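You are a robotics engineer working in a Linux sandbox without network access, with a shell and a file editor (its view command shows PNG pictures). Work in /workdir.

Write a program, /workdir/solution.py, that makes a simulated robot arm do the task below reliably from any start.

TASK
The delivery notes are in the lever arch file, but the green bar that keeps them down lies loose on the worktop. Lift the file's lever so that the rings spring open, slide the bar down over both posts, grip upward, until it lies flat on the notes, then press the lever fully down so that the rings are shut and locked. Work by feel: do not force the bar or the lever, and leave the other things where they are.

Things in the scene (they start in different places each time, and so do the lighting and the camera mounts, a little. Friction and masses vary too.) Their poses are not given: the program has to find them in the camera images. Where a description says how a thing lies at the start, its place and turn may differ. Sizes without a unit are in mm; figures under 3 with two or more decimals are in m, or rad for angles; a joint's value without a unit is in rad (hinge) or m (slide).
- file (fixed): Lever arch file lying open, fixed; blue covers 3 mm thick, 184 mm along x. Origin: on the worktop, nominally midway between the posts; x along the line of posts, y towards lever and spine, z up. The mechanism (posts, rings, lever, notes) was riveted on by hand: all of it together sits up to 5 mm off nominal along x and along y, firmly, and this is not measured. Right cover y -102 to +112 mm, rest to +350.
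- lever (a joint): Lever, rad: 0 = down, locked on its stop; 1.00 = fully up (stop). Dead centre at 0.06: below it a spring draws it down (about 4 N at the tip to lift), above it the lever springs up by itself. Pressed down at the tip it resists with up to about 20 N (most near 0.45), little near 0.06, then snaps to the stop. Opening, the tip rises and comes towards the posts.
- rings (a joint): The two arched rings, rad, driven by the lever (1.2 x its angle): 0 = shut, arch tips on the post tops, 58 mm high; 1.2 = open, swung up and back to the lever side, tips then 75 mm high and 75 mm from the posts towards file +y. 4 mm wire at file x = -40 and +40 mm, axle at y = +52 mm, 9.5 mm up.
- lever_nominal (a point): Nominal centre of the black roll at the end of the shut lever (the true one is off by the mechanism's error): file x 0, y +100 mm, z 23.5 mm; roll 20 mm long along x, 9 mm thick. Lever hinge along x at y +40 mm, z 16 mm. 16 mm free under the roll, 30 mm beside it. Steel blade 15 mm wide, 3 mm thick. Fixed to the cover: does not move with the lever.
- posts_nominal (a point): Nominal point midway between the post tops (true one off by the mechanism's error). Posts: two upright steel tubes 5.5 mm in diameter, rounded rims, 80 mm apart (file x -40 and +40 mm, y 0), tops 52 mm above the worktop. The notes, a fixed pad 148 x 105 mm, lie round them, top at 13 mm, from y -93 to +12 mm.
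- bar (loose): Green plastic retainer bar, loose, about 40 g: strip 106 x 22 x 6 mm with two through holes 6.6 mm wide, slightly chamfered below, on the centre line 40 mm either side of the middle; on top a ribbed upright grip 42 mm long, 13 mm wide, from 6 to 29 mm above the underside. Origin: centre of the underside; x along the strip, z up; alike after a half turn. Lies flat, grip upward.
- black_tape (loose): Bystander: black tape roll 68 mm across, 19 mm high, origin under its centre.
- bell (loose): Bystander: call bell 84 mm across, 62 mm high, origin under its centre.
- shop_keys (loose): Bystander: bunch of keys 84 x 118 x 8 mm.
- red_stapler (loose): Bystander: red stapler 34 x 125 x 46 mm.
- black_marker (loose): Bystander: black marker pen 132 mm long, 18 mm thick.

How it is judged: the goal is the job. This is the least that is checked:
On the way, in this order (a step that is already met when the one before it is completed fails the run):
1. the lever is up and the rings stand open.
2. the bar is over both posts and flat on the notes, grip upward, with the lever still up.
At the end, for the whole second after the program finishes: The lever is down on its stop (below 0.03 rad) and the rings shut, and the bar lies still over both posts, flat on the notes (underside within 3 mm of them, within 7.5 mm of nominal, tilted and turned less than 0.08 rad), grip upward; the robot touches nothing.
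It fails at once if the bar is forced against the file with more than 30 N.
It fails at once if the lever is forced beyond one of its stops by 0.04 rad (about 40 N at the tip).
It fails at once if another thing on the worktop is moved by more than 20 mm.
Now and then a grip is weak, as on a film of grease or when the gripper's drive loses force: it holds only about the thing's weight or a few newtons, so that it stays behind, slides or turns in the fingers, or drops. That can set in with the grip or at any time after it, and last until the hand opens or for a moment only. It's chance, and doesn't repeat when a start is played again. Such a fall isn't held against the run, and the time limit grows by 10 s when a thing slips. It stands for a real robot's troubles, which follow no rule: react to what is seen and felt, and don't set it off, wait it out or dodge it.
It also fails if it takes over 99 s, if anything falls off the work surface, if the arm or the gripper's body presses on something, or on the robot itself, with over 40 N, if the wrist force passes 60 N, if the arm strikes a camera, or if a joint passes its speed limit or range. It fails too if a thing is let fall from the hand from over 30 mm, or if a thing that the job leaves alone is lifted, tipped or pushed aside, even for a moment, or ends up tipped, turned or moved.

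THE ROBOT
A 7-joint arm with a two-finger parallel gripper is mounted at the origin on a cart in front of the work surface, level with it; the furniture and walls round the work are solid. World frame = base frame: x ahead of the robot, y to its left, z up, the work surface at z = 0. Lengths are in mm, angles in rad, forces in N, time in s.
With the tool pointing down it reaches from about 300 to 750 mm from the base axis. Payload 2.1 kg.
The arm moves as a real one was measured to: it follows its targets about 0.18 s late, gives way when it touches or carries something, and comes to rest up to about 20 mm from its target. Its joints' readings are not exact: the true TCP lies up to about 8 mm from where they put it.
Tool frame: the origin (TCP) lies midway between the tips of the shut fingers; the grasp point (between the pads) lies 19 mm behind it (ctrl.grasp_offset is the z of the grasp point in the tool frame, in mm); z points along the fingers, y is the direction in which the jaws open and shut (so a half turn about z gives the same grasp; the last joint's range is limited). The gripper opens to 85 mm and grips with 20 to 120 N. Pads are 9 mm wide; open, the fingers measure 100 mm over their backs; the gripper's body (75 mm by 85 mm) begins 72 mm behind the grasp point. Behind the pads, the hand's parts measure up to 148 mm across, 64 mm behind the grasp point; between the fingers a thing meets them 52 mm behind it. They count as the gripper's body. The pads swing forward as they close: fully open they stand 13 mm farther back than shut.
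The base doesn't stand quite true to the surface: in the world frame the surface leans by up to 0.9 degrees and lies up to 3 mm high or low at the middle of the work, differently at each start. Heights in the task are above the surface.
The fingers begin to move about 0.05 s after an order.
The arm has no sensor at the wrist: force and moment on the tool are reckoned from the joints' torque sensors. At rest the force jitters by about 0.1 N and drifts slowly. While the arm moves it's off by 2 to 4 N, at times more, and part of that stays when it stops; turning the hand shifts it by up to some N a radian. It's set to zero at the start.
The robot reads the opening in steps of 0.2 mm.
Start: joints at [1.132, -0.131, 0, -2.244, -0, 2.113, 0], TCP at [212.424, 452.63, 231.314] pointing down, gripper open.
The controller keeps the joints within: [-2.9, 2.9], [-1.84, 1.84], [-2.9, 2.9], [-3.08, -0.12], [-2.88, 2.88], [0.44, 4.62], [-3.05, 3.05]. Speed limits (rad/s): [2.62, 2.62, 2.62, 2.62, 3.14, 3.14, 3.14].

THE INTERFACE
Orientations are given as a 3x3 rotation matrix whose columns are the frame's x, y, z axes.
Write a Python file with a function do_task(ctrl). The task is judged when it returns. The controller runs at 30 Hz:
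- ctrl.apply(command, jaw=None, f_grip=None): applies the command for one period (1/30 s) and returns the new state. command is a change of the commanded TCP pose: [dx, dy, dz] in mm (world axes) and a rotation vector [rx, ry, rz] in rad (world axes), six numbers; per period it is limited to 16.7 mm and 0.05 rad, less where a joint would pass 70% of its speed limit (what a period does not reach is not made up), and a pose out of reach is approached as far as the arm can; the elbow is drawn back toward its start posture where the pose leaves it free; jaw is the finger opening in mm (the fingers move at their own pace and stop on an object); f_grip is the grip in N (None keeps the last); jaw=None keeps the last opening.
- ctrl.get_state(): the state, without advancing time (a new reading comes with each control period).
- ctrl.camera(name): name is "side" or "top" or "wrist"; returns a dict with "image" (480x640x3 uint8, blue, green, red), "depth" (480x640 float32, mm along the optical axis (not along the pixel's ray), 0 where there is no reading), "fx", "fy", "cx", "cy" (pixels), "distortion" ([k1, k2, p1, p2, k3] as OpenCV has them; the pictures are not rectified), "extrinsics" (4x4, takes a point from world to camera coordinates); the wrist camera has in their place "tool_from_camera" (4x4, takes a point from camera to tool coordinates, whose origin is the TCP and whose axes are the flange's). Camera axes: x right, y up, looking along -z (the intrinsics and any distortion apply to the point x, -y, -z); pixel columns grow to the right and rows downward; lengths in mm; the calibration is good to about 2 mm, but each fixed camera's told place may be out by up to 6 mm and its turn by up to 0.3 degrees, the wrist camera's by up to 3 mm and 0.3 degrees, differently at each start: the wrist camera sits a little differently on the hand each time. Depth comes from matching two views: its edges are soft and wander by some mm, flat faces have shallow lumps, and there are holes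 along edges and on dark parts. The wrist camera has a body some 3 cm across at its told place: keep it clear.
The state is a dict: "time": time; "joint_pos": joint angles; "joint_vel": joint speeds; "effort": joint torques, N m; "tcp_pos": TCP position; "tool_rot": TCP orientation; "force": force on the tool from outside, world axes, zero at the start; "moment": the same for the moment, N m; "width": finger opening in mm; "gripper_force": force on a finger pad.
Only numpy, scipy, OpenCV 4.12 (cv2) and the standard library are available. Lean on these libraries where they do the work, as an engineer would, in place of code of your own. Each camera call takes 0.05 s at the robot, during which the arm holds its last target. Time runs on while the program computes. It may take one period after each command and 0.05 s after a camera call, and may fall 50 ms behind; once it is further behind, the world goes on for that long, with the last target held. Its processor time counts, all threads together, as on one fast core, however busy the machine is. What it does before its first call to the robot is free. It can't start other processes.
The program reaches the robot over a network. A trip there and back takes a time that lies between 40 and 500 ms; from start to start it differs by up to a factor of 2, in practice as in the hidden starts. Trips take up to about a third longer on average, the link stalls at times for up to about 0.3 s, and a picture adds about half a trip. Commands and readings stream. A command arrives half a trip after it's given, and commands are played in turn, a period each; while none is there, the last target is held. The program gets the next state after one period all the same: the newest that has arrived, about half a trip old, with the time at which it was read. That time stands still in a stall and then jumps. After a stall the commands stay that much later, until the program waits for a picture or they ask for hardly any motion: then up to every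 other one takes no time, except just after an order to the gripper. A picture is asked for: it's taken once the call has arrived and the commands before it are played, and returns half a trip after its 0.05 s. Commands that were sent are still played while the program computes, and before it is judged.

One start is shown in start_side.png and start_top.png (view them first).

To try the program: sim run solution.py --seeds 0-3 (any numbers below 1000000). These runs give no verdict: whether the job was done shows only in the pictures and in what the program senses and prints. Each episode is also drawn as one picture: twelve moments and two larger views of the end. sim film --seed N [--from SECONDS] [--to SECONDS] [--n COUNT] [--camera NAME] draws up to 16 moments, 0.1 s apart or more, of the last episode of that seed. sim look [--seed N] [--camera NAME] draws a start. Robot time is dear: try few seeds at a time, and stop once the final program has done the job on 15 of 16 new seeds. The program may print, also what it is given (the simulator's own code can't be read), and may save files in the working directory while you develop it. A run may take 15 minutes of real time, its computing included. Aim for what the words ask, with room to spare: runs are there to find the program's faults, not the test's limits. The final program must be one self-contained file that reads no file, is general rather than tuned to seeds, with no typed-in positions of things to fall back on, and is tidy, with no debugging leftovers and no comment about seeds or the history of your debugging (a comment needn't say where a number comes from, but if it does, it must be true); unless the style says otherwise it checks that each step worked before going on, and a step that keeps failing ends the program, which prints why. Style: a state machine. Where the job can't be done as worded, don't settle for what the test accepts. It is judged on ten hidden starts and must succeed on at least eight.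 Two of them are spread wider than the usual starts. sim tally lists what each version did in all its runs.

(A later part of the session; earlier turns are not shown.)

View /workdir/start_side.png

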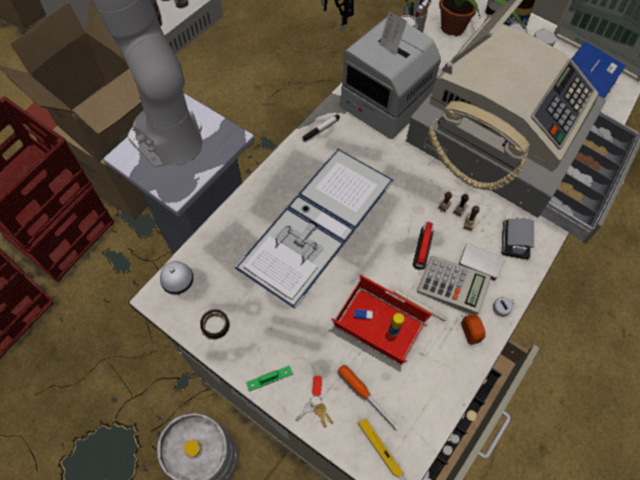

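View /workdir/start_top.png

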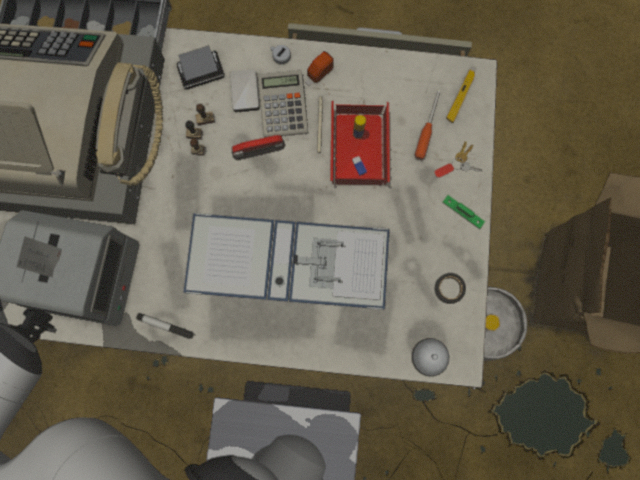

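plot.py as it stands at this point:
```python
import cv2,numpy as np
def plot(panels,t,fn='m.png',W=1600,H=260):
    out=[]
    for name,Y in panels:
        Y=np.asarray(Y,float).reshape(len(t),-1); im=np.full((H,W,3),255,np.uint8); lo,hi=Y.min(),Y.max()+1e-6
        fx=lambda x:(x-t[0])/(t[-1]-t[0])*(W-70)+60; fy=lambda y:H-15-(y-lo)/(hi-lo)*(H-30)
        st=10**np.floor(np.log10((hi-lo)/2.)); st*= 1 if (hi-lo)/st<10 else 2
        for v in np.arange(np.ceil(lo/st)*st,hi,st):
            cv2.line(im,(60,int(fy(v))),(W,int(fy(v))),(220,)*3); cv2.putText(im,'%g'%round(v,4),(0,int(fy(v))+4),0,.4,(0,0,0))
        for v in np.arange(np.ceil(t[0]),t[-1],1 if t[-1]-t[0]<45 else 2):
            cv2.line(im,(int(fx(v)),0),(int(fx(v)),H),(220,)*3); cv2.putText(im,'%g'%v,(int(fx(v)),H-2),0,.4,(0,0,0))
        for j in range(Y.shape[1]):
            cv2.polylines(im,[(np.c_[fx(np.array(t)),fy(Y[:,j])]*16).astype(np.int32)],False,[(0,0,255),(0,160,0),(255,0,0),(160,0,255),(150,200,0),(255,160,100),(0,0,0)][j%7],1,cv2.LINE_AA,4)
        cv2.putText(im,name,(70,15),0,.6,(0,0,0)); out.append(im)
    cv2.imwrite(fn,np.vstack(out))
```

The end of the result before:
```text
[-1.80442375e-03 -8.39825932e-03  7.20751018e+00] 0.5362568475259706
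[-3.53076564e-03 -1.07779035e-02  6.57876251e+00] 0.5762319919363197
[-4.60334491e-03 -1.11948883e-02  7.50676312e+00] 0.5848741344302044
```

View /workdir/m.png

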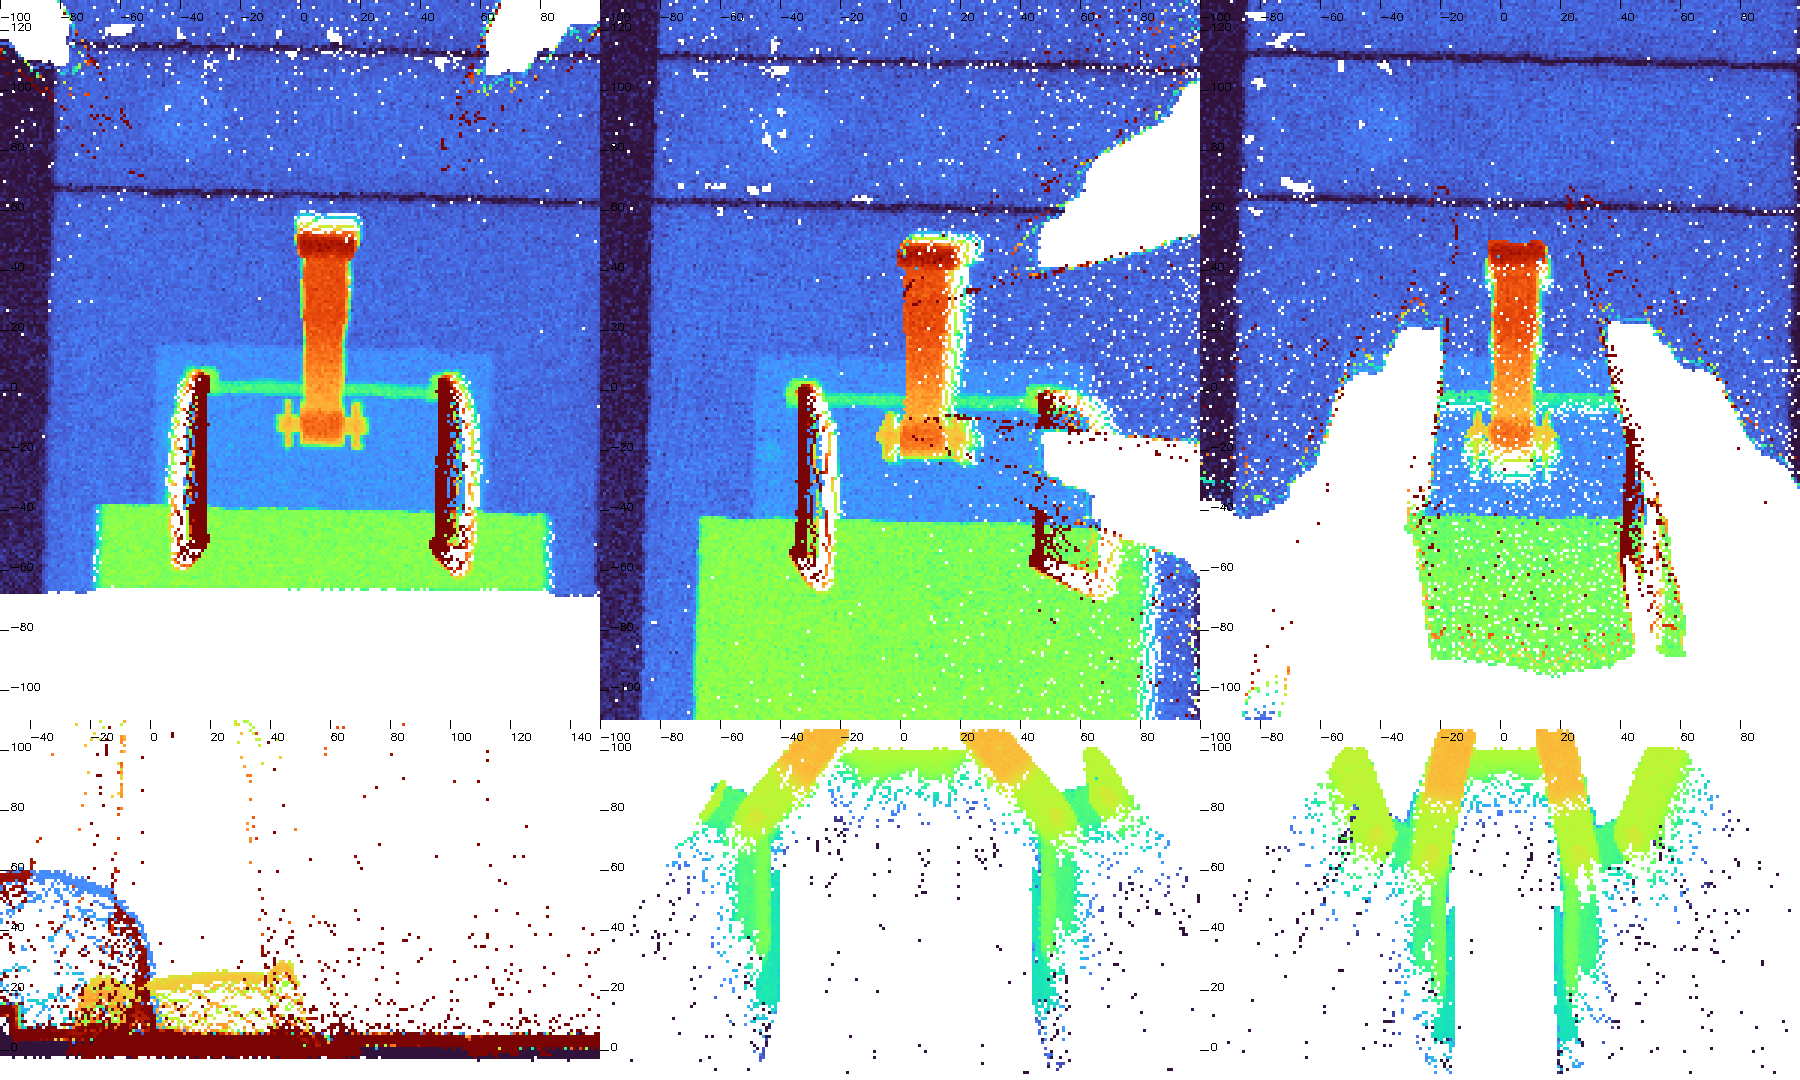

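```bash
cd /workdir; cat > core.py <<'E'
"""Open a lever arch file, put the retainer bar over its posts and lock it again.

Units are mm, rad, N and s.  Poses are 4x4 matrices.
"""
from collections import deque

import cv2
import numpy as np
from scipy import ndimage, optimize
from scipy.spatial.transform import Rotation

RATE = 30

# The file, in its own frame.
COVER_TOP = 3.0
RIM_X, RIM_Y = 90.0, (-100.0, 109.0, 116.0, 157.0, 163.0, 348.0)   # blue lines round covers and spine
NOTES_TOP = 13.0
POST_X, POST_TOP, POST_RADIUS = 40.0, 52.0, 2.75
HINGE = np.array([0.0, 40.0, 16.0])
LEVER_ARM = np.array([0.0, 60.0, 7.5])      # from the hinge to the roll, lever shut
ROLL_RADIUS, ROLL_LENGTH = 4.5, 20.0

# The bar, in its own frame.
BAR_LENGTH, BAR_WIDTH, BAR_THICK = 106.0, 22.0, 6.0
GRIP_LENGTH, GRIP_WIDTH, GRIP_TOP = 42.0, 13.0, 29.0


class StepFailed(Exception):
    """A step did not work; `resume` names the state to try next (None: the same one)."""

    def __init__(self, why, resume=None):
        super().__init__(why)
        self.resume = resume


# ---------------------------------------------------------------- geometry

def pose(position=(0, 0, 0), rotvec=(0, 0, 0)):
    T = np.eye(4)
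    T[:3, :3] = Rotation.from_rotvec(rotvec).as_matrix()
    T[:3, 3] = position
    return T


def transform(T, points):
    return np.asarray(points, float) @ T[:3, :3].T + T[:3, 3]


def difference(A, B):
    """Shift and rotation vector, in world axes, that take pose B to pose A."""
    return np.r_[A[:3, 3] - B[:3, 3], Rotation.from_matrix(A[:3, :3] @ B[:3, :3].T).as_rotvec()]


def displaced(T, delta):
    moved = pose(T[:3, 3] + delta[:3], delta[3:])
    moved[:3, :3] = moved[:3, :3] @ T[:3, :3]
    return moved


def yaw_of(T):
    return np.arctan2(T[1, 0], T[0, 0])


def tool_at(frame, position, yaw=0.0):
    """Tool pose pointing down at a position given in `frame`, turned by `yaw` in it."""
    return frame @ pose(position, (0, 0, yaw)) @ pose(rotvec=(np.pi, 0, 0))


def roll_centre(angle):
    return HINGE + Rotation.from_rotvec([angle, 0, 0]).apply(LEVER_ARM)


def fit_plane(points, heights):
    """Robust fit of heights = a x + b y + c; returns the pose that lays z = 0 on it."""
    A = np.c_[points[:, :2], np.ones(len(points))]
    residual = heights - np.median(heights)
    for band in (4.0, 2.5, 1.5, 1.2):
        near = np.abs(residual) < band
        a, b, c = np.linalg.lstsq(A[near], heights[near], rcond=None)[0]
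        residual = heights - A @ (a, b, c)
    return pose((0, 0, c), (np.arctan(b), -np.arctan(a), 0))


# ---------------------------------------------------------------- cameras

class View:
    """One picture together with the camera's pose in the world."""

    _rays = {}

    def __init__(self, ctrl, name):
        shot = ctrl.camera(name)
        state = ctrl.get_state()
        self.tool = tool_pose(state)
        self.image, self.depth = shot["image"], shot["depth"]
        self.K = np.array([[shot["fx"], 0, shot["cx"]], [0, shot["fy"], shot["cy"]], [0, 0, 1]])
        self.distortion = np.asarray(shot["distortion"], float)
        if name == "wrist":
            camera = self.tool @ shot["tool_from_camera"]
        else:
            camera = np.linalg.inv(shot["extrinsics"])
        self.camera = camera @ np.diag([1.0, -1, -1, 1])      # OpenCV's axes
        if name not in self._rays:
            rows, columns = np.indices(self.depth.shape, dtype=np.float32)
            self._rays[name] = self.rays(np.dstack([columns, rows])).reshape(*self.depth.shape, 3)
        self.pixel_rays = self._rays[name]

    def rays(self, pixels):
        flat = cv2.undistortPoints(np.float32(pixels).reshape(-1, 1, 2), self.K, self.distortion)
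        return cv2.convertPointsToHomogeneous(flat)[:, 0]

    def project(self, frame, points):
        p = transform(np.linalg.inv(self.camera) @ frame, points)
        xy = p[..., :2] / p[..., 2:]
        k1, k2 = self.distortion[:2]
        r2 = (xy ** 2).sum(-1, keepdims=True)
        return np.float32(xy * (1 + k1 * r2 + k2 * r2 ** 2) * np.diag(self.K)[:2] + self.K[:2, 2])

    def on_plane(self, frame, pixels, z):
        """Where the pixels' rays meet the plane at height z of `frame`."""
        T = np.linalg.inv(frame) @ self.camera
        rays = self.rays(pixels) @ T[:3, :3].T
        return T[:3, 3] + rays * ((z - T[2, 3]) / rays[:, 2:])

    def cloud(self, frame, mask=True):
        valid = (self.depth > 0) & mask
        return transform(np.linalg.inv(frame) @ self.camera, self.pixel_rays[valid] * self.depth[valid, None])

    def greenness(self):
        b, g, r = cv2.split(np.float32(self.image))
        return (g - np.maximum(b, r)) / (b + g + r + 20)


def tool_pose(state):
    T = pose(state["tcp_pos"])
    T[:3, :3] = state["tool_rot"]
    return T


def find_file(view):
    """Rough pose of the file: the pattern of blue rims matched in a fixed camera's picture."""
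    cell, corner = 3.0, np.array([100.0, -700.0])
    x, y = np.meshgrid(corner[0] + cell * np.arange(290), corner[1] + cell * np.arange(470))
    b, g, r = cv2.split(np.float32(view.image))
    blue = cv2.morphologyEx((b - r) / (b + g + r + 30), cv2.MORPH_TOPHAT, np.ones((7, 7)))
    blue = cv2.remap(np.minimum(blue, 0.15), view.project(np.eye(4), np.dstack([x, y, 0 * x + COVER_TOP])),
                     None, cv2.INTER_LINEAR)
    blue = cv2.GaussianBlur(blue, (0, 0), 1.0)
    rim = np.array([(u, v, 0) for v in RIM_Y for u in np.arange(-RIM_X, RIM_X, 4)]
                   + [(u, v, 0) for u in (-RIM_X, RIM_X) for v in np.arange(RIM_Y[0], RIM_Y[-1], 4)])

    def score(p):
        cells = (transform(pose((p[0], p[1], 0), (0, 0, p[2] / 200)), rim)[:, :2] - corner) / cell
        return ndimage.map_coordinates(blue, cells.T[::-1], order=1).mean()

    def best_place(yaw):
        cells = transform(pose(rotvec=(0, 0, yaw)), rim)[:, :2] / (2 * cell)
        low = np.floor(cells.min(0))
        index = np.rint(cells - low).astype(int)
        template = np.zeros(index.max(0)[::-1] + 1, np.float32)
        np.add.at(template, (index[:, 1], index[:, 0]), 1)
        _, value, _, at = cv2.minMaxLoc(cv2.matchTemplate(coarse, template, cv2.TM_CCORR))
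        return value, *(corner + 2 * cell * (at - low)), yaw * 200

    coarse = cv2.pyrDown(blue)
    guesses = sorted(map(best_place, np.radians(np.arange(-180, 180, 3))), reverse=True)[:4]
    fit = min((optimize.minimize(lambda p: -score(p), guess[1:], method="Nelder-Mead",
                                 options={"initial_simplex": guess[1:] + 3 * np.eye(4, 3), "xatol": 0.2})
               for guess in guesses), key=lambda f: f.fun)
    if -fit.fun < 0.02:
        raise StepFailed("the file is not to be seen")
    return pose((fit.x[0], fit.x[1], 0), (0, 0, fit.x[2] / 200))


def mechanism_heights(x, y):
    """Height of the parts of the mechanism that never move, and of the shut lever."""
    h = np.full(x.shape, COVER_TOP)
    h[(np.abs(x) < 74) & (y > -93) & (y < 12)] = NOTES_TOP
    h[(np.abs(x) < 7.5) & (y > 34) & (y < 100)] = 23.0
    h[(np.abs(x) < ROLL_LENGTH / 2) & (np.abs(y - 100) < ROLL_RADIUS)] = 27.0
    return h


def fit_mechanism(view, frame, lever_shut):
    """Refine `frame` on the wrist camera's depth, so that its origin lies between the real posts."""
    p = view.cloud(frame)[::7]
    p = p[(np.abs(p[:, 0]) < 85) & (p[:, 1] > -80) & (p[:, 1] < 150) & (p[:, 2] < 30)]
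    on_notes = (np.abs(p[:, 0]) < 62) & (p[:, 1] < -2)
    on_cover = (p[:, 1] > 78) | ((p[:, 1] > 26) & (np.abs(p[:, 0]) > 66))
    if on_notes.sum() + on_cover.sum() < 500:
        raise StepFailed("too little of the file is in view")
    flat = on_notes | on_cover
    frame = frame @ fit_plane(p[flat], (p[:, 2] - np.where(on_notes, NOTES_TOP, COVER_TOP))[flat])

    p = view.cloud(frame)[::3]
    p = p[(np.abs(p[:, 0]) < 95) & (p[:, 1] > -60) & (p[:, 1] < (125 if lever_shut else 28)) & (p[:, 2] < 32)]
    x, y = np.meshgrid(np.arange(-130.0, 130, 0.5), np.arange(-100.0, 160, 0.5))
    model = cv2.GaussianBlur(mechanism_heights(x, y), (0, 0), 2)

    def misfit(q, points):
        local = transform(np.linalg.inv(pose((q[0], q[1], 0), (0, 0, q[2] / 100))), points)
        return ndimage.map_coordinates(model, [2 * (local[:, 1] + 100), 2 * (local[:, 0] + 130)], order=1) - local[:, 2]

    few = p[::10]
    start = min(((u, v, 0.0) for u in range(-15, 16, 3) for v in range(-15, 16, 3)),
                key=lambda q: np.minimum(np.abs(misfit(q, few)), 6).sum())
    fit = optimize.least_squares(misfit, start, args=(p[::2],), loss="soft_l1", diff_step=None, xtol=1e-3, ftol=1e-5)
    if np.mean(np.abs(fit.fun) < 3) < 0.75:
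        raise StepFailed("the mechanism does not look as it should")
    return frame @ pose((fit.x[0], fit.x[1], 0), (0, 0, fit.x[2] / 100))


def lever_angle(view, frame):
    """Angle of the lever, from the depth readings on its blade."""
    p = view.cloud(frame) - HINGE
    reach = np.hypot(p[:, 1], p[:, 2])
    p = p[(np.abs(p[:, 0]) < 5) & (reach > 30) & (reach < 54) & (p[:, 1] > 0) & (p[:, 2] > -2)]
    if len(p) < 30:
        raise StepFailed("the lever is not to be seen")
    return np.median(np.arctan2(p[:, 2], p[:, 1]) - 1.5 / np.hypot(p[:, 1], p[:, 2])) \
        - np.arctan2(LEVER_ARM[2], LEVER_ARM[1])


# ---------------------------------------------------------------- arm

class Arm:
    """Motion on top of the controller.

    Friction stops the arm several mm short of its target.  For fine work the target is dithered,
    which keeps the joints sliding, and a slow PI loop takes out the offset that is left.
    """

    # Radial, tangential, vertical; two halves of a four-period cycle, a quarter cycle apart.
    DITHER = np.array([[3.0, 0.0, 8.0, -0.013, 0.0, 0.030], [3.0, 3.5, 0.0, 0.0, -0.024, 0.0]])
    KP, KI = 0.6, 1.6
    LAG = 8             # periods from a command to the reading that shows it
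    BIAS_LIMIT = np.array([14, 14, 14, 0.04, 0.04, 0.04])

    def __init__(self, ctrl):
        self.ctrl = ctrl
        self.state = ctrl.get_state()
        self.target = self.command = tool_pose(self.state)
        self.bias = np.zeros(6)
        self.servo = np.zeros(6)        # which world axes the PI loop holds
        self.dither = 0.0
        self.fine = False
        self.ticks = self.fine_ticks = 0
        self.targets = deque([self.target], maxlen=self.LAG)
        self.errors = deque([np.zeros(6)], maxlen=4)
        self.forces = deque([np.zeros(3)], maxlen=4)
        self.poses = deque([self.target], maxlen=4)

    @property
    def error(self):
        return np.mean(self.errors, 0)

    @property
    def force(self):
        return np.mean(self.forces, 0)

    @property
    def position(self):
        return np.mean(self.poses, 0)[:3, 3]

    def mode(self, fine, servo=(1, 1, 1, 1, 1, 1)):
        self.fine = fine
        self.servo = np.array(servo, float) * fine

    def step(self, target=None, **gripper):
        if target is not None:
            self.target = target
        self.ticks += 1
        self.fine_ticks = self.fine_ticks + 1 if self.fine else 0
        self.dither = np.clip(self.dither + (0.25 if self.fine else -0.25), 0, 1)
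        error = self.servo * np.clip(self.error, -self.BIAS_LIMIT / 3, self.BIAS_LIMIT / 3)
        if self.fine_ticks > 12:
            self.bias = np.clip(self.bias + self.KI / RATE * error, -self.BIAS_LIMIT, self.BIAS_LIMIT)
        shake = self.DITHER[self.ticks % 2] * (1 if self.ticks % 4 < 2 else -1) * self.dither
        outward = Rotation.from_rotvec([0, 0, np.arctan2(self.target[1, 3], self.target[0, 3])])
        wanted = displaced(self.target, self.bias + self.KP * error + outward.apply(shake.reshape(2, 3)).ravel())
        change = difference(wanted, self.command)
        change /= max(1, np.linalg.norm(change[:3]) / 16.5, np.linalg.norm(change[3:]) / 0.049)
        self.command = displaced(self.command, change)
        self.state = self.ctrl.apply(change, **gripper)
        self.targets.append(self.target)
        self.poses.append(tool_pose(self.state))
        self.errors.append(difference(self.targets[0], self.poses[-1]))
        self.forces.append(self.state["force"])

    def wait(self, seconds, **gripper):
        for _ in range(round(seconds * RATE)):
            self.step(**gripper)

    def move(self, goal, speed=250.0, stop=None, **gripper):
        """Eased straight move at the given mean speed; returns False if `stop()` cut it short."""
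        start, delta = self.target, difference(goal, self.target)
        steps = int(RATE * max(np.linalg.norm(delta[:3]) / speed, np.linalg.norm(delta[3:]) / 0.8, 0.3))
        for u in np.arange(1, steps + 1) / steps:
            self.step(displaced(start, delta * u * u * (3 - 2 * u)), **gripper)
            if stop and stop():
                return False
        return True

    def settle(self, tolerance, timeout=3.0):
        """Servo until the tool has stayed within `tolerance` of the target for a moment."""
        self.mode(True)
        good = 0
        for _ in range(int(timeout * RATE)):
            self.step()
            e = self.error
            close = np.linalg.norm(e * (1, 1, 0.5, 30, 30, 40, )) < tolerance
            good = good + 1 if close else 0
            if good >= 6:
                return True
        return False

    def look(self, camera="wrist"):
        """Come to rest and take a picture."""
        self.wait(0.15 if self.fine else 0.4)
        self.mode(False)
        self.wait(0.25)
        return View(self.ctrl, camera)

    def jaws(self, opening, force=None):
        """Move the fingers and return the opening at which they stop."""
        widths = deque(maxlen=6)
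        for tick in range(2 * RATE):
            self.step(jaw=opening, f_grip=force)
            widths.append(self.state["width"])
            if tick > 14 and np.ptp(widths) < 0.3:
                break
        return self.state["width"]
E
cat > rec.py <<'E'

# ---- dev harness
import pickle as _pk, time as _tm, traceback as _tb
class _Rec:
    def __init__(s,c): s.c=c; s.log=[]; s.pics=[]; s.grasp_offset=c.grasp_offset
    def get_state(s): return s.c.get_state()
    def apply(s,cmd,**k):
        st=s.c.apply(cmd,**k); s.log.append((st,_arm[0].target,_arm[0].bias,_arm[0].fine)); return st
    def camera(s,n):
        c=s.c.camera(n); s.pics.append((n,c,s.c.get_state())); return c
_arm=[None]; _oi=Arm.__init__
def _ni(s,c): _arm[0]=s; _oi(s,c)
Arm.__init__=_ni
_do=do_task
def do_task(ctrl):
    np.set_printoptions(precision=2,suppress=True,linewidth=160)
    r=_Rec(ctrl)
    try: _do(r)
    except Exception: print(_tb.format_exc())
    fn='d/e%d.pkl'%(_tm.time()*1000%1e9); print(fn); _pk.dump((r.log,r.pics),open(fn,'wb'))
E
cat > off.py <<'E'
import pickle,numpy as np,cv2,glob
from plot import plot
np.set_printoptions(precision=2,suppress=True,linewidth=160)
class Fake:
    def __init__(s,c,st): s.c=c; s.s=st
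    def camera(s,n): return s.c
    def get_state(s): return s.s
def views(M,fn):
    log,pics=pickle.load(open(fn,'rb'))
    return log,[M.View(Fake(c,s),n) for n,c,s in pics]
def sheet(ims,fn='m.png',n=3):
    ims=list(ims); ims+=[ims[0]*0]*(-len(ims)%n)
    cv2.imwrite(fn,np.vstack([np.hstack(ims[i:i+n]) for i in range(0,len(ims),n)]))
def trace(M,log,t0=0,t1=999,fn='m2.png'):
    l=[x for x in log if t0<x[0]['time']<t1]; t=[x[0]['time'] for x in l]
    e=np.array([M.difference(M.tool_pose(x[0]),l[max(i-7,0)][1]) for i,x in enumerate(l)])
    plot([('z',[(min(x[0]['tcp_pos'][2],140),min(x[1][2,3],140),x[0]['width']) for x in l]),('err',np.clip(e[:,:3],-8,8)),('rot',np.clip(e[:,3:]*1000,-25,25)),('bias',[x[2][:3] for x in l]),('F',[x[0]['force'] for x in l])],t,fn)
E
cat > t1.py <<'E'
import core as M,time
from off import *
for f in sorted(glob.glob('d/start*')):
    d=pickle.load(open(f,'rb'))
    for n in('top','side'):
        t=time.time(); T=M.find_file(M.View(Fake(d[n],d['s']),n)); print(T[:3,3],M.yaw_of(T),time.time()-t)
l,P,(p,y,b,by)=pickle.load(open('d/p1.pkl','rb'))
for i in (0,1,3,4):
    v=M.View(Fake(P[i],P[i]['s']),'wrist'); F=M.pose(p+M.pose(rotvec=(0,0,y))[:3,:3]@[0,-10,0],(0,0,y))
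    t=time.time(); T=M.fit_mechanism(v,F,True); print(T[:3,3],T[:3,2]*1000,M.yaw_of(T),time.time()-t,M.lever_angle(v,T))
E
python3 t1.py
```

```text
[496.9 -46.9   0. ] -0.10043694619913268 0.10571908950805664
[498.24 -43.34   0.  ] -0.09088739823878975 0.08770227432250977
[754.87  -0.8    0.  ] -3.0745067672065836 0.07053518295288086
[ 465.35 -108.05    0.  ] 0.018568007878241886 0.06780886650085449
[ 458.04 -117.56    0.  ] 0.10630316614115679 0.06674981117248535
[ 463.57 -126.68    0.  ] 0.10483417000686741 0.0677037239074707
[759.82   3.56   0.  ] -3.0831537470849577 0.06798148155212402
[432.64 -38.88   0.  ] -0.1125696114088887 0.06844472885131836
[ 466.4  -136.48    5.26] [  0.7   12.57 999.92] 0.07866104155458731 0.0761253833770752 0.0328707012604188
[ 466.19 -132.47    4.81] [  1.35   8.86 999.96] 0.08436167266669292 0.069122314453125 0.032835280975883924
[ 466.95 -136.69    4.62] [  2.54  12.83 999.91] 0.07519583870874365 0.0680689811706543 0.03070685155887623
[ 463.41 -136.25    5.36] [  2.59  12.3  999.92] 0.08766358127957319 0.055986881256103516 0.032943932074432136
```

```bash
cd /workdir; python3 - <<'E'
s=open('core.py').read()
s=s.replace("""    blue = cv2.morphologyEx((b - r) / (b + g + r + 30), cv2.MORPH_TOPHAT, np.ones((7, 7)))
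""","""    blue = (b - r) / (b + g + r + 30)
    white = np.median(blue[g >= np.percentile(g, 80)])
    blue = cv2.morphologyEx(np.maximum(blue, white), cv2.MORPH_TOPHAT, np.ones((7, 7)))
""")
s=s.replace("range(-15, 16, 3) for v in range(-15, 16, 3)","range(-24, 25, 4) for v in range(-24, 25, 4)").replace("p[:, 2]) - 1.5 /","p[:, 2]) - 2.9 /").replace(" diff_step=None,","")
s=s.replace("    if -fit.fun < 0.02:","    print(-fit.fun,[g[0] for g in guesses])\n    if -fit.fun < 0.02:")
open('core.py','w').write(s)
E
python3 t1.py; sed -i '/print(-fit.fun/d' core.py
cat > p3.py <<'E'
def do_task(ctrl):
    a=Arm(ctrl); top=View(ctrl,'top'); F=find_file(top)
    cs,_=cv2.findContours(np.uint8(top.greenness()>.12),cv2.RETR_EXTERNAL,cv2.CHAIN_APPROX_NONE)
    rect=lambda v,c,fr,z:cv2.minAreaRect(np.float32(v.on_plane(fr,c,z)[:,:2]))
    def bar(v,fr):
        cs,_=cv2.findContours(np.uint8(v.greenness()>.12),cv2.RETR_EXTERNAL,cv2.CHAIN_APPROX_NONE)
        b=min((rect(v,c,fr,5) for c in cs if len(c)>20),key=lambda r:abs(max(r[1])-106)+abs(min(r[1])-22)); print(b)
        ba=np.radians(b[2])+(0 if b[1][0]>b[1][1] else np.pi/2); ba=(ba+np.pi/2)%np.pi-np.pi/2
        return fr@pose((*b[0],0),(0,0,ba))
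    B=bar(top,np.eye(4))
    def rep(t): print(t,'t%.1f'%a.state['time'],'e',a.error[:3],a.error[3:]*1000,'F',a.force,'w',a.state['width'],'at',transform(np.linalg.inv(F),a.position))
    h=np.pi/2
    a.move(tool_at(F,(0,100,230),h),jaw=36); a.move(tool_at(F,(0,95,105),h),200)
    v=a.look(); F=fit_mechanism(v,F,True); print(F,lever_angle(v,F))
    r=roll_centre(0)
    a.move(tool_at(F,r+(0,0,22),h),120); a.settle(1.0); rep('above'); v=a.look(); print(transform(np.linalg.inv(F),fit_mechanism(v,F,True)[:3,3]))
    a.mode(True); a.move(tool_at(F,r+(0,0,-6),h),30); a.settle(1.0); rep('at'); a.look()
    print(a.jaws(0,40)); rep('grip')
    a.move(tool_at(F,r+(0,-3,12),h),15); a.wait(.3); rep('lift')
    a.jaws(36); rep('open')
    a.move(tool_at(F,(0,95,125),h),150); v=a.look(); print(lever_angle(v,F),transform(np.linalg.inv(F),fit_mechanism(v,F,False)[:3,3]))
    a.move(tool_at(B,(0,0,110))); v=a.look(); p=v.cloud(B)[::7]; p=p[np.hypot(p[:,0],p[:,1])<70]; B=B@fit_plane(p,p[:,2]); B=bar(v,B)
    a.move(tool_at(B,(0,0,45)),120); a.settle(1.); rep('above bar'); a.look()
    a.mode(True); a.move(tool_at(B,(0,0,10)),35); a.settle(1.); rep('at bar'); a.mode(False)
    print(a.jaws(0,80)); rep('grip'); a.look()
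    a.move(tool_at(B,(0,0,90)),120); a.look()
    a.move(tool_at(F,(55,-22,90))); 
    for pos in((55,-22,75),(0,-20,72),(20,-12,72),(0,0,70)):
        a.move(tool_at(F,pos),60); a.settle(.6); rep(pos); a.look()
    pk=__import__('pickle'); pk.dump((F,B),open('d/FB.pkl','wb'))
E
cat core.py p3.py rec.py > r.py; sim run r.py --seeds 2
```

```text
0.060139477252960205 [24.7203311920166, 20.686819076538086, 20.403377532958984, 19.587244033813477]
[496.82 -46.89   0.  ] -0.10105003891662626 0.09898185729980469
0.06397407501935959 [24.882991790771484, 22.76604461669922, 21.87517547607422, 19.819915771484375]
[498.24 -43.35   0.  ] -0.09084245202237012 0.09000062942504883
0.05205785483121872 [19.834741592407227, 18.986732482910156, 17.834793090820312, 16.70077896118164]
[ 460.33 -110.08    0.  ] 0.020610162348634317 0.06719279289245605
0.05847053602337837 [24.224580764770508, 22.14051055908203, 21.107421875, 19.886632919311523]
[ 465.32 -108.01    0.  ] 0.018481260538532353 0.06904077529907227
0.05629827082157135 [23.086538314819336, 21.285259246826172, 19.313751220703125, 18.97163200378418]
[ 458.16 -117.56    0.  ] 0.1065572618268542 0.07070469856262207
0.06144766882061958 [23.8452205657959, 22.743419647216797, 20.041074752807617, 19.93746566772461]
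[ 463.49 -126.6     0.  ] 0.10448660476827357 0.06739068031311035
0.06000591441988945 [23.069210052490234, 20.78738021850586, 19.780508041381836, 18.04300308227539]
[441.45 -43.96   0.  ] -0.12112145075554573 0.07236957550048828
0.0661967545747757 [26.320117950439453, 23.06812286376953, 22.006933212280273, 21.178937911987305]
[432.62 -38.92   0.  ] -0.11277619940915923 0.06969118118286133
[ 466.4  -136.48    5.26] [  0.7   12.57 999.92] 0.07869345207618811 0.07661890983581543 0.03287017522235883
[ 466.19 -132.47    4.81] [  1.35   8.86 999.96] 0.08433481064888931 0.0833444595336914 0.03278952002589988
[ 466.94 -136.69    4.62] [  2.54  12.83 999.91] 0.07522860704520319 0.10109567642211914 0.0307098432399954
[ 463.43 -136.25    5.36] [  2.59  12.3  999.92] 0.08792728748143976 0.060762643814086914 0.03294694393533654
seed 2: ran (40.97 s, 0.48 s of it while the program computed)
  peaks (forces smoothed over 0.04 s; joint_speed as a share of its limit): {'wrist_N': 4.82, 'joint_speed': 0.32}
  printed:
    ((561.7814331054688, -299.798095703125), (20.846466064453125, 104.58299255371094), 26.134061813354492)
    [[  0.99   0.12  -0.01 494.9 ]
     [ -0.12   0.99  -0.   -46.5 ]
     [  0.01   0.     1.     2.33]
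     [  0.     0.     0.     1.  ]] 0.03269723038833777
    above t5.7 e [-0.32  0.02  0.61] [-1.63 -2.04 -6.72] F [0.43 0.12 1.16] w 36.075 at [  0.31 100.02  44.88]
    [-0.6   1.15 -0.1 ]
    at t8.0 e [-0.17 -0.15  0.88] [-1.02  5.06 -1.15] F [-0.87 -0.15 -0.71] w 36.075 at [  0.14 100.17  16.62]
    17.205
    grip t9.1 e [-0.74 -0.31  0.39] [-3.18  2.83 -0.7 ] F [-0.18 -0.86  0.87] w 17.205 at [  0.69 100.4   17.1 ]
    lift t10.6 e [-1.32 -1.5   9.61] [-8.54  0.79  4.56] F [-1.77 -2.23 -0.87] w 17.205 at [ 1.02 98.62 25.86]
    open t11.1 e [-1.62 -2.22  3.79] [-9.68  1.65  1.78] F [ 0.94 -2.11 -1.11] w 36.075 at [ 1.29 99.39 31.69]
    1.0526049318548758 [ 1.02 -0.72  0.16]
    ((-36.96470642089844, -5.985980987548828), (10.99201774597168, 54.711517333984375), 88.46295928955078)
    above bar t19.1 e [-0.79 -0.03  0.75] [0.83 0.05 1.03] F [-2.32  0.64 -0.05] w 36.075 at [  76.64 -217.88  179.9 ]
    at bar t22.0 e [-0.39  0.23  1.12] [0.57 0.37 0.96] F [-1.52 -1.32 -0.77] w 36.075 at [  74.45 -216.08  144.64]
    0.0
    grip t22.5 e [-0.43 -0.05  0.63] [-0.23  0.93  0.62] F [-1.5  -1.37 -0.63] w 0.0 at [  74.46 -215.79  145.13]
    (55, -22, 75) t28.8 e [ 0.05 -0.02 -0.03] [-0.15  0.25  0.11] F [-0.25 -3.02  0.37] w 0.0 at [ 54.95 -21.99  75.03]
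    (0, -20, 72) t32.2 e [-0.24  0.    0.19] [-0.78 -0.21 -2.3 ] F [-0.85 -0.69 -1.19] w 0.0 at [  0.24 -19.97  71.81]
    (20, -12, 72) t36.1 e [-1.34 -0.23  1.24] [-0.24 -0.43  2.25] F [ 0.16 -1.76 -1.38] w 0.0 at [ 21.29 -11.61  70.75]
    (0, 0, 70) t39.0 e [-0.14  0.18  0.11] [ 0.31 -0.09  1.35] F [-1.09 -0.59  0.69] w 0.0 at [ 0.16 -0.16 69.89]
    d/e214450799.pkl
seed 2 drawn, picture: /workdir/pics/film_8_2.png
1 run
```

```bash
cd /workdir; python3 -c "
import core as M
from off import *
log,V=views(M,'d/e214450799.pkl'); sheet([v.image for v in V[1:]],n=4); trace(M,log)"
```

View /workdir/m.png

View /workdir/m2.png

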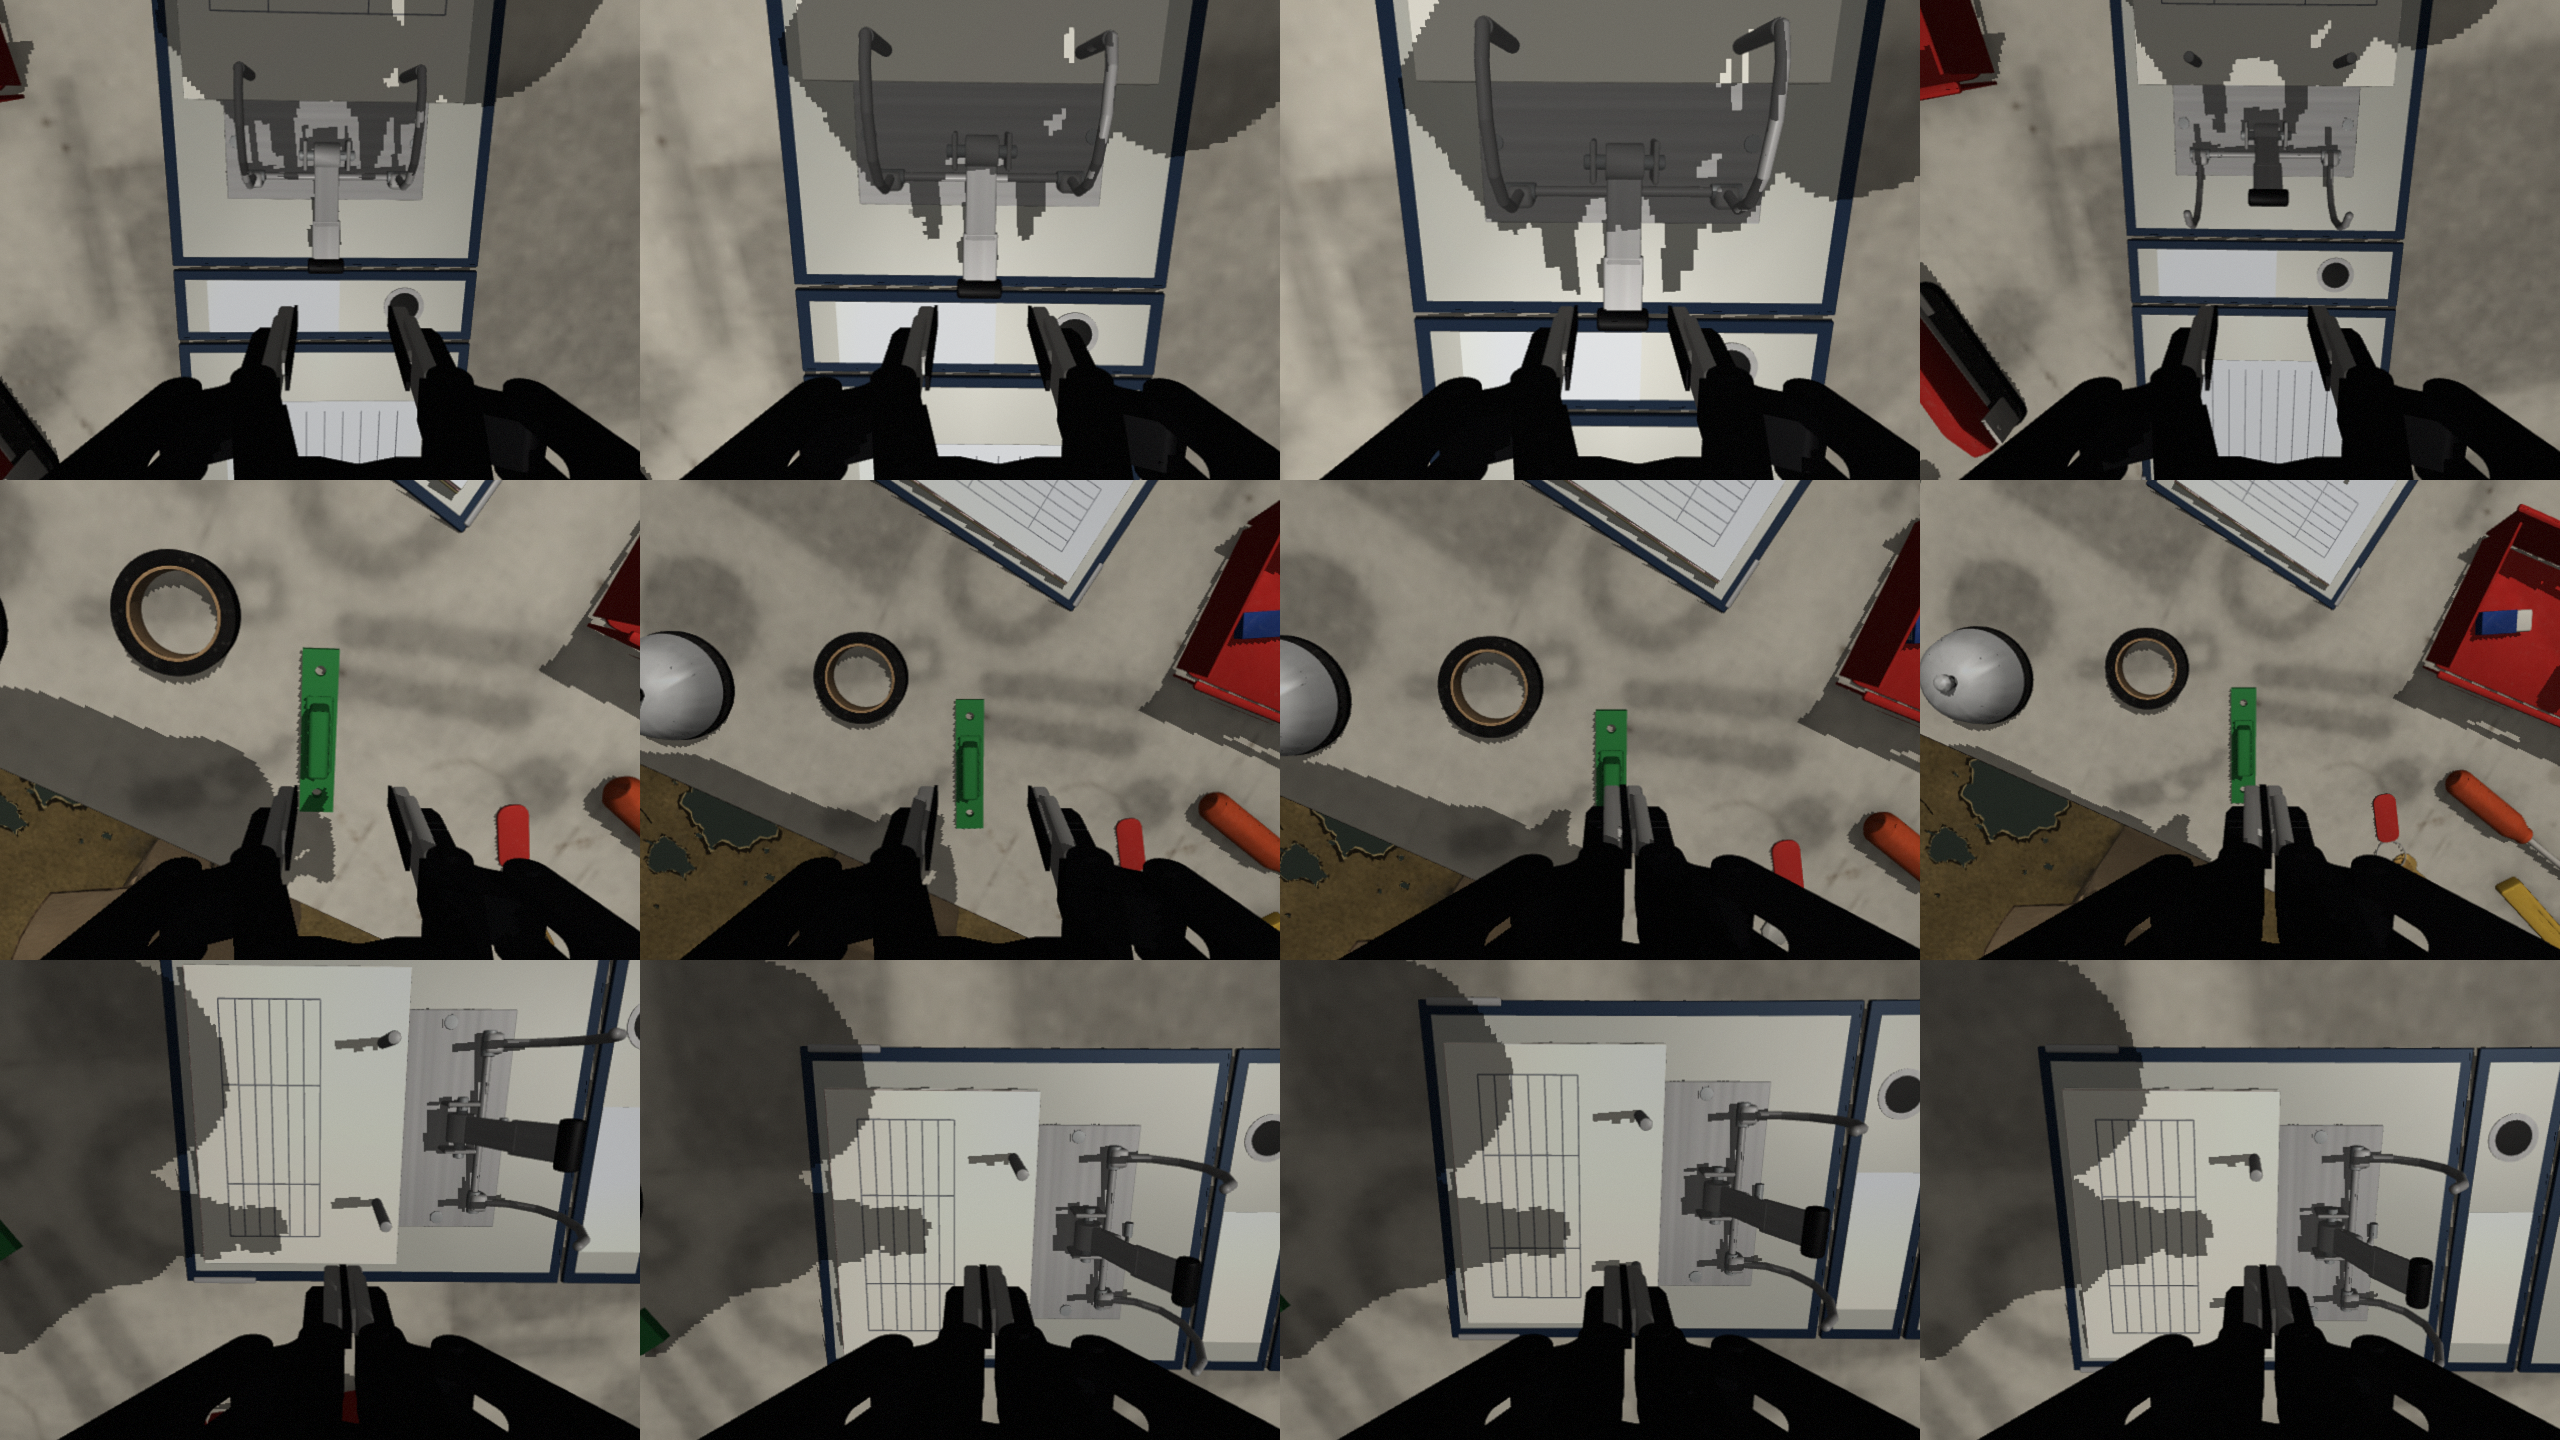

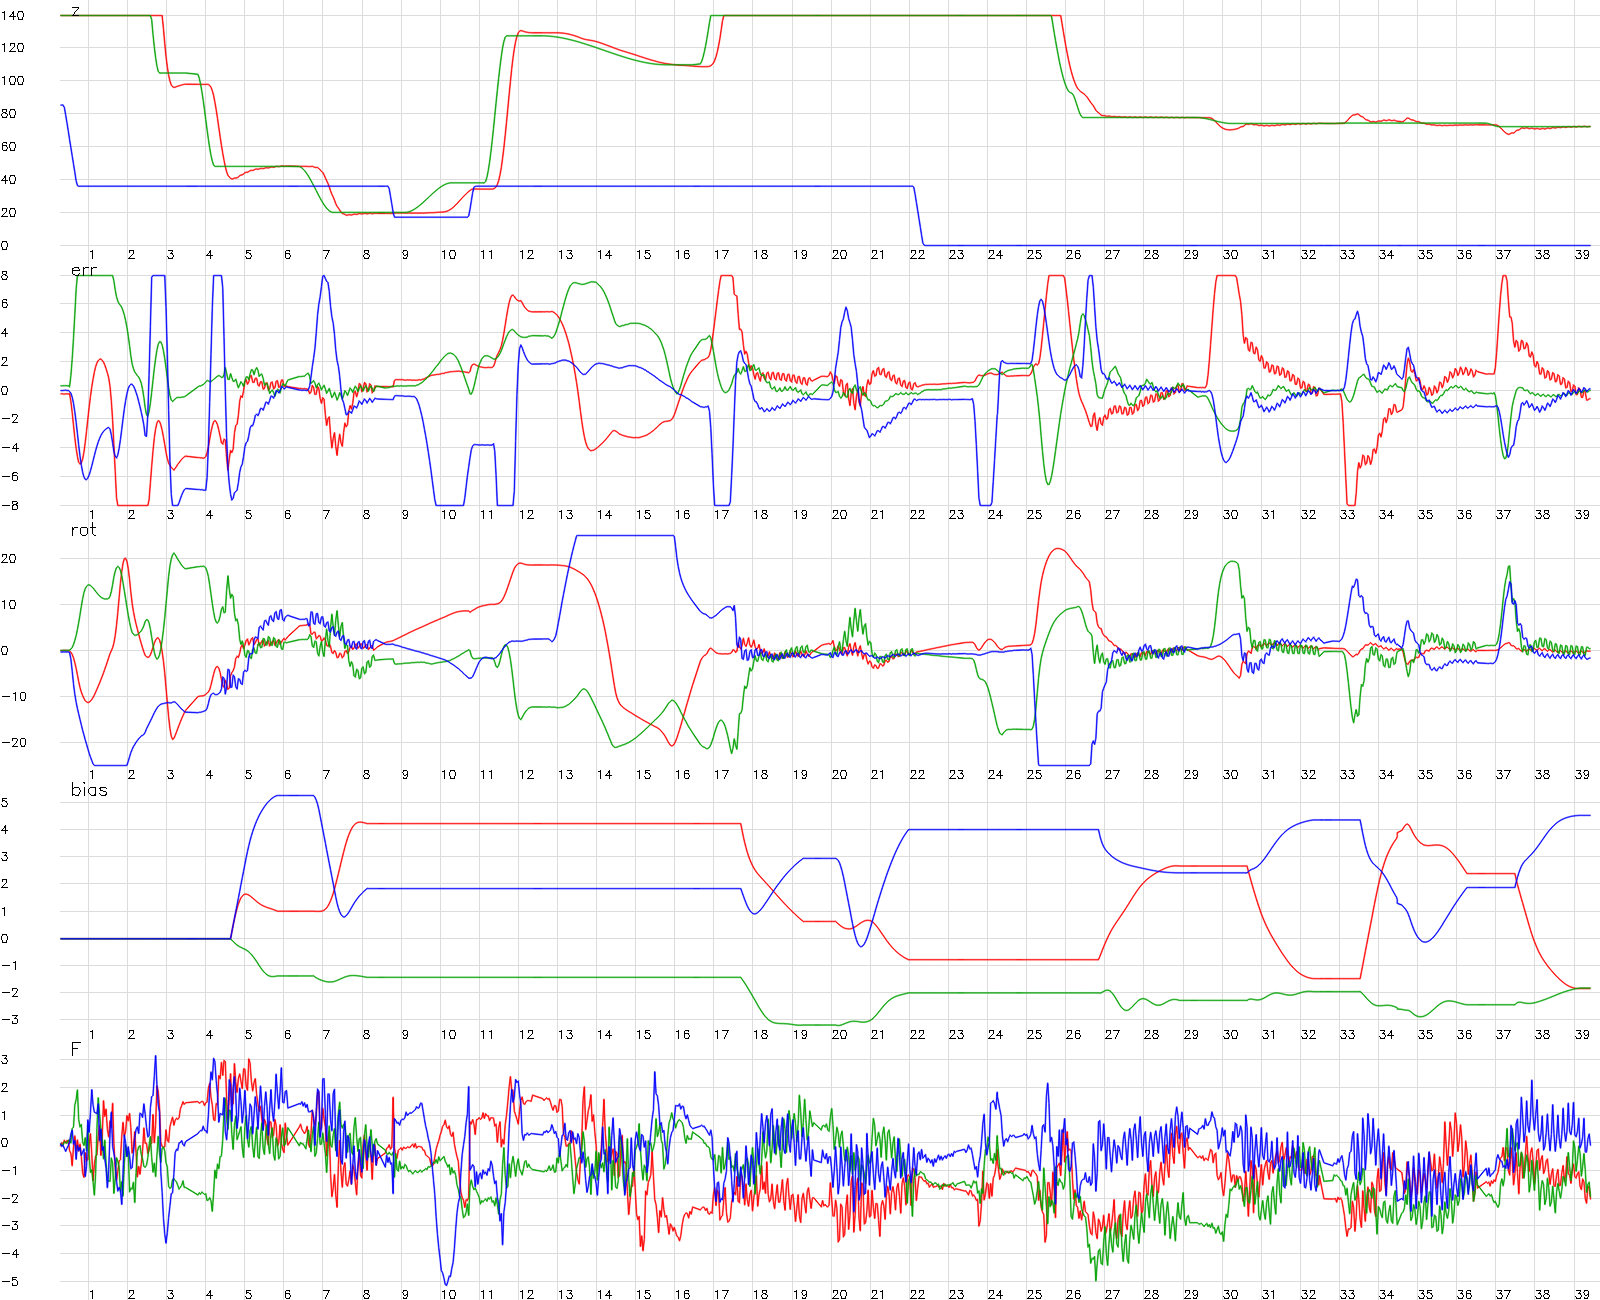

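```bash
cd /workdir; cat > t2.py <<'E'
import core as M
from off import *
log,V=views(M,'d/e214450799.pkl'); F,B=pickle.load(open('d/FB.pkl','rb'))
o=[];o2=[]
for i in (4,9,10,11):
    v=V[i]; G=M.fit_mechanism(v,F,False); print(M.difference(G,F)*[1,1,1,1e3,1e3,1e3])
    for x in (-40,40):
        u=v.project(G,[x,0,52]); c=v.project(G,[x,0,35]).astype(int)
        if i>9 and x>0: continue
        f=lambda im:cv2.resize(im[c[1]-25:c[1]+25,c[0]-25:c[0]+25],None,fx=6,fy=6,interpolation=0)
        H=np.zeros((480,640)); H[v.depth>0]=v.cloud(G)[:,2]
        a=f(v.image); b=f(cv2.applyColorMap(np.uint8(np.clip(H*4.5,0,255)),cv2.COLORMAP_TURBO))
        for im in(a,b):
          for z in(52,13): cv2.circle(im,tuple(((v.project(G,[x,0,z])-c+25.5)*6).astype(int)),2,(0,0,255),-1)
        o.append(a);o2.append(b)
        p=v.cloud(G); p=p[(np.hypot(p[:,0]-x,p[:,1])<7)&(p[:,2]>48)]; print(len(p),p.mean(0),np.percentile(p[:,2],[50,90]))
sheet(o+o2,n=6)
E
python3 t2.py
```

View /workdir/m.png

```text
[ 0.92 -0.83  0.17 -0.33  0.79 -3.59]
75 [-40.29   0.09  51.3 ] [51.4 52.6]
77 [38.41  0.02 51.19] [51.52 52.68]
[ 5.74 -0.64 -1.43 -1.33  0.01 -4.72]
135 [-40.3   -1.7   51.22] [51.32 52.73]
2556 [ 41.34   1.17 146.37] [149.3  156.94]
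[ 5.68 -1.25 -1.    0.66 -0.35 -3.11]
118 [-40.83  -1.5   51.2 ] [51.33 52.5 ]
[ 5.45 -1.04 -1.07  0.37 -0.2  -6.62]
129 [-40.64  -1.39  51.41] [51.58 52.64]
```

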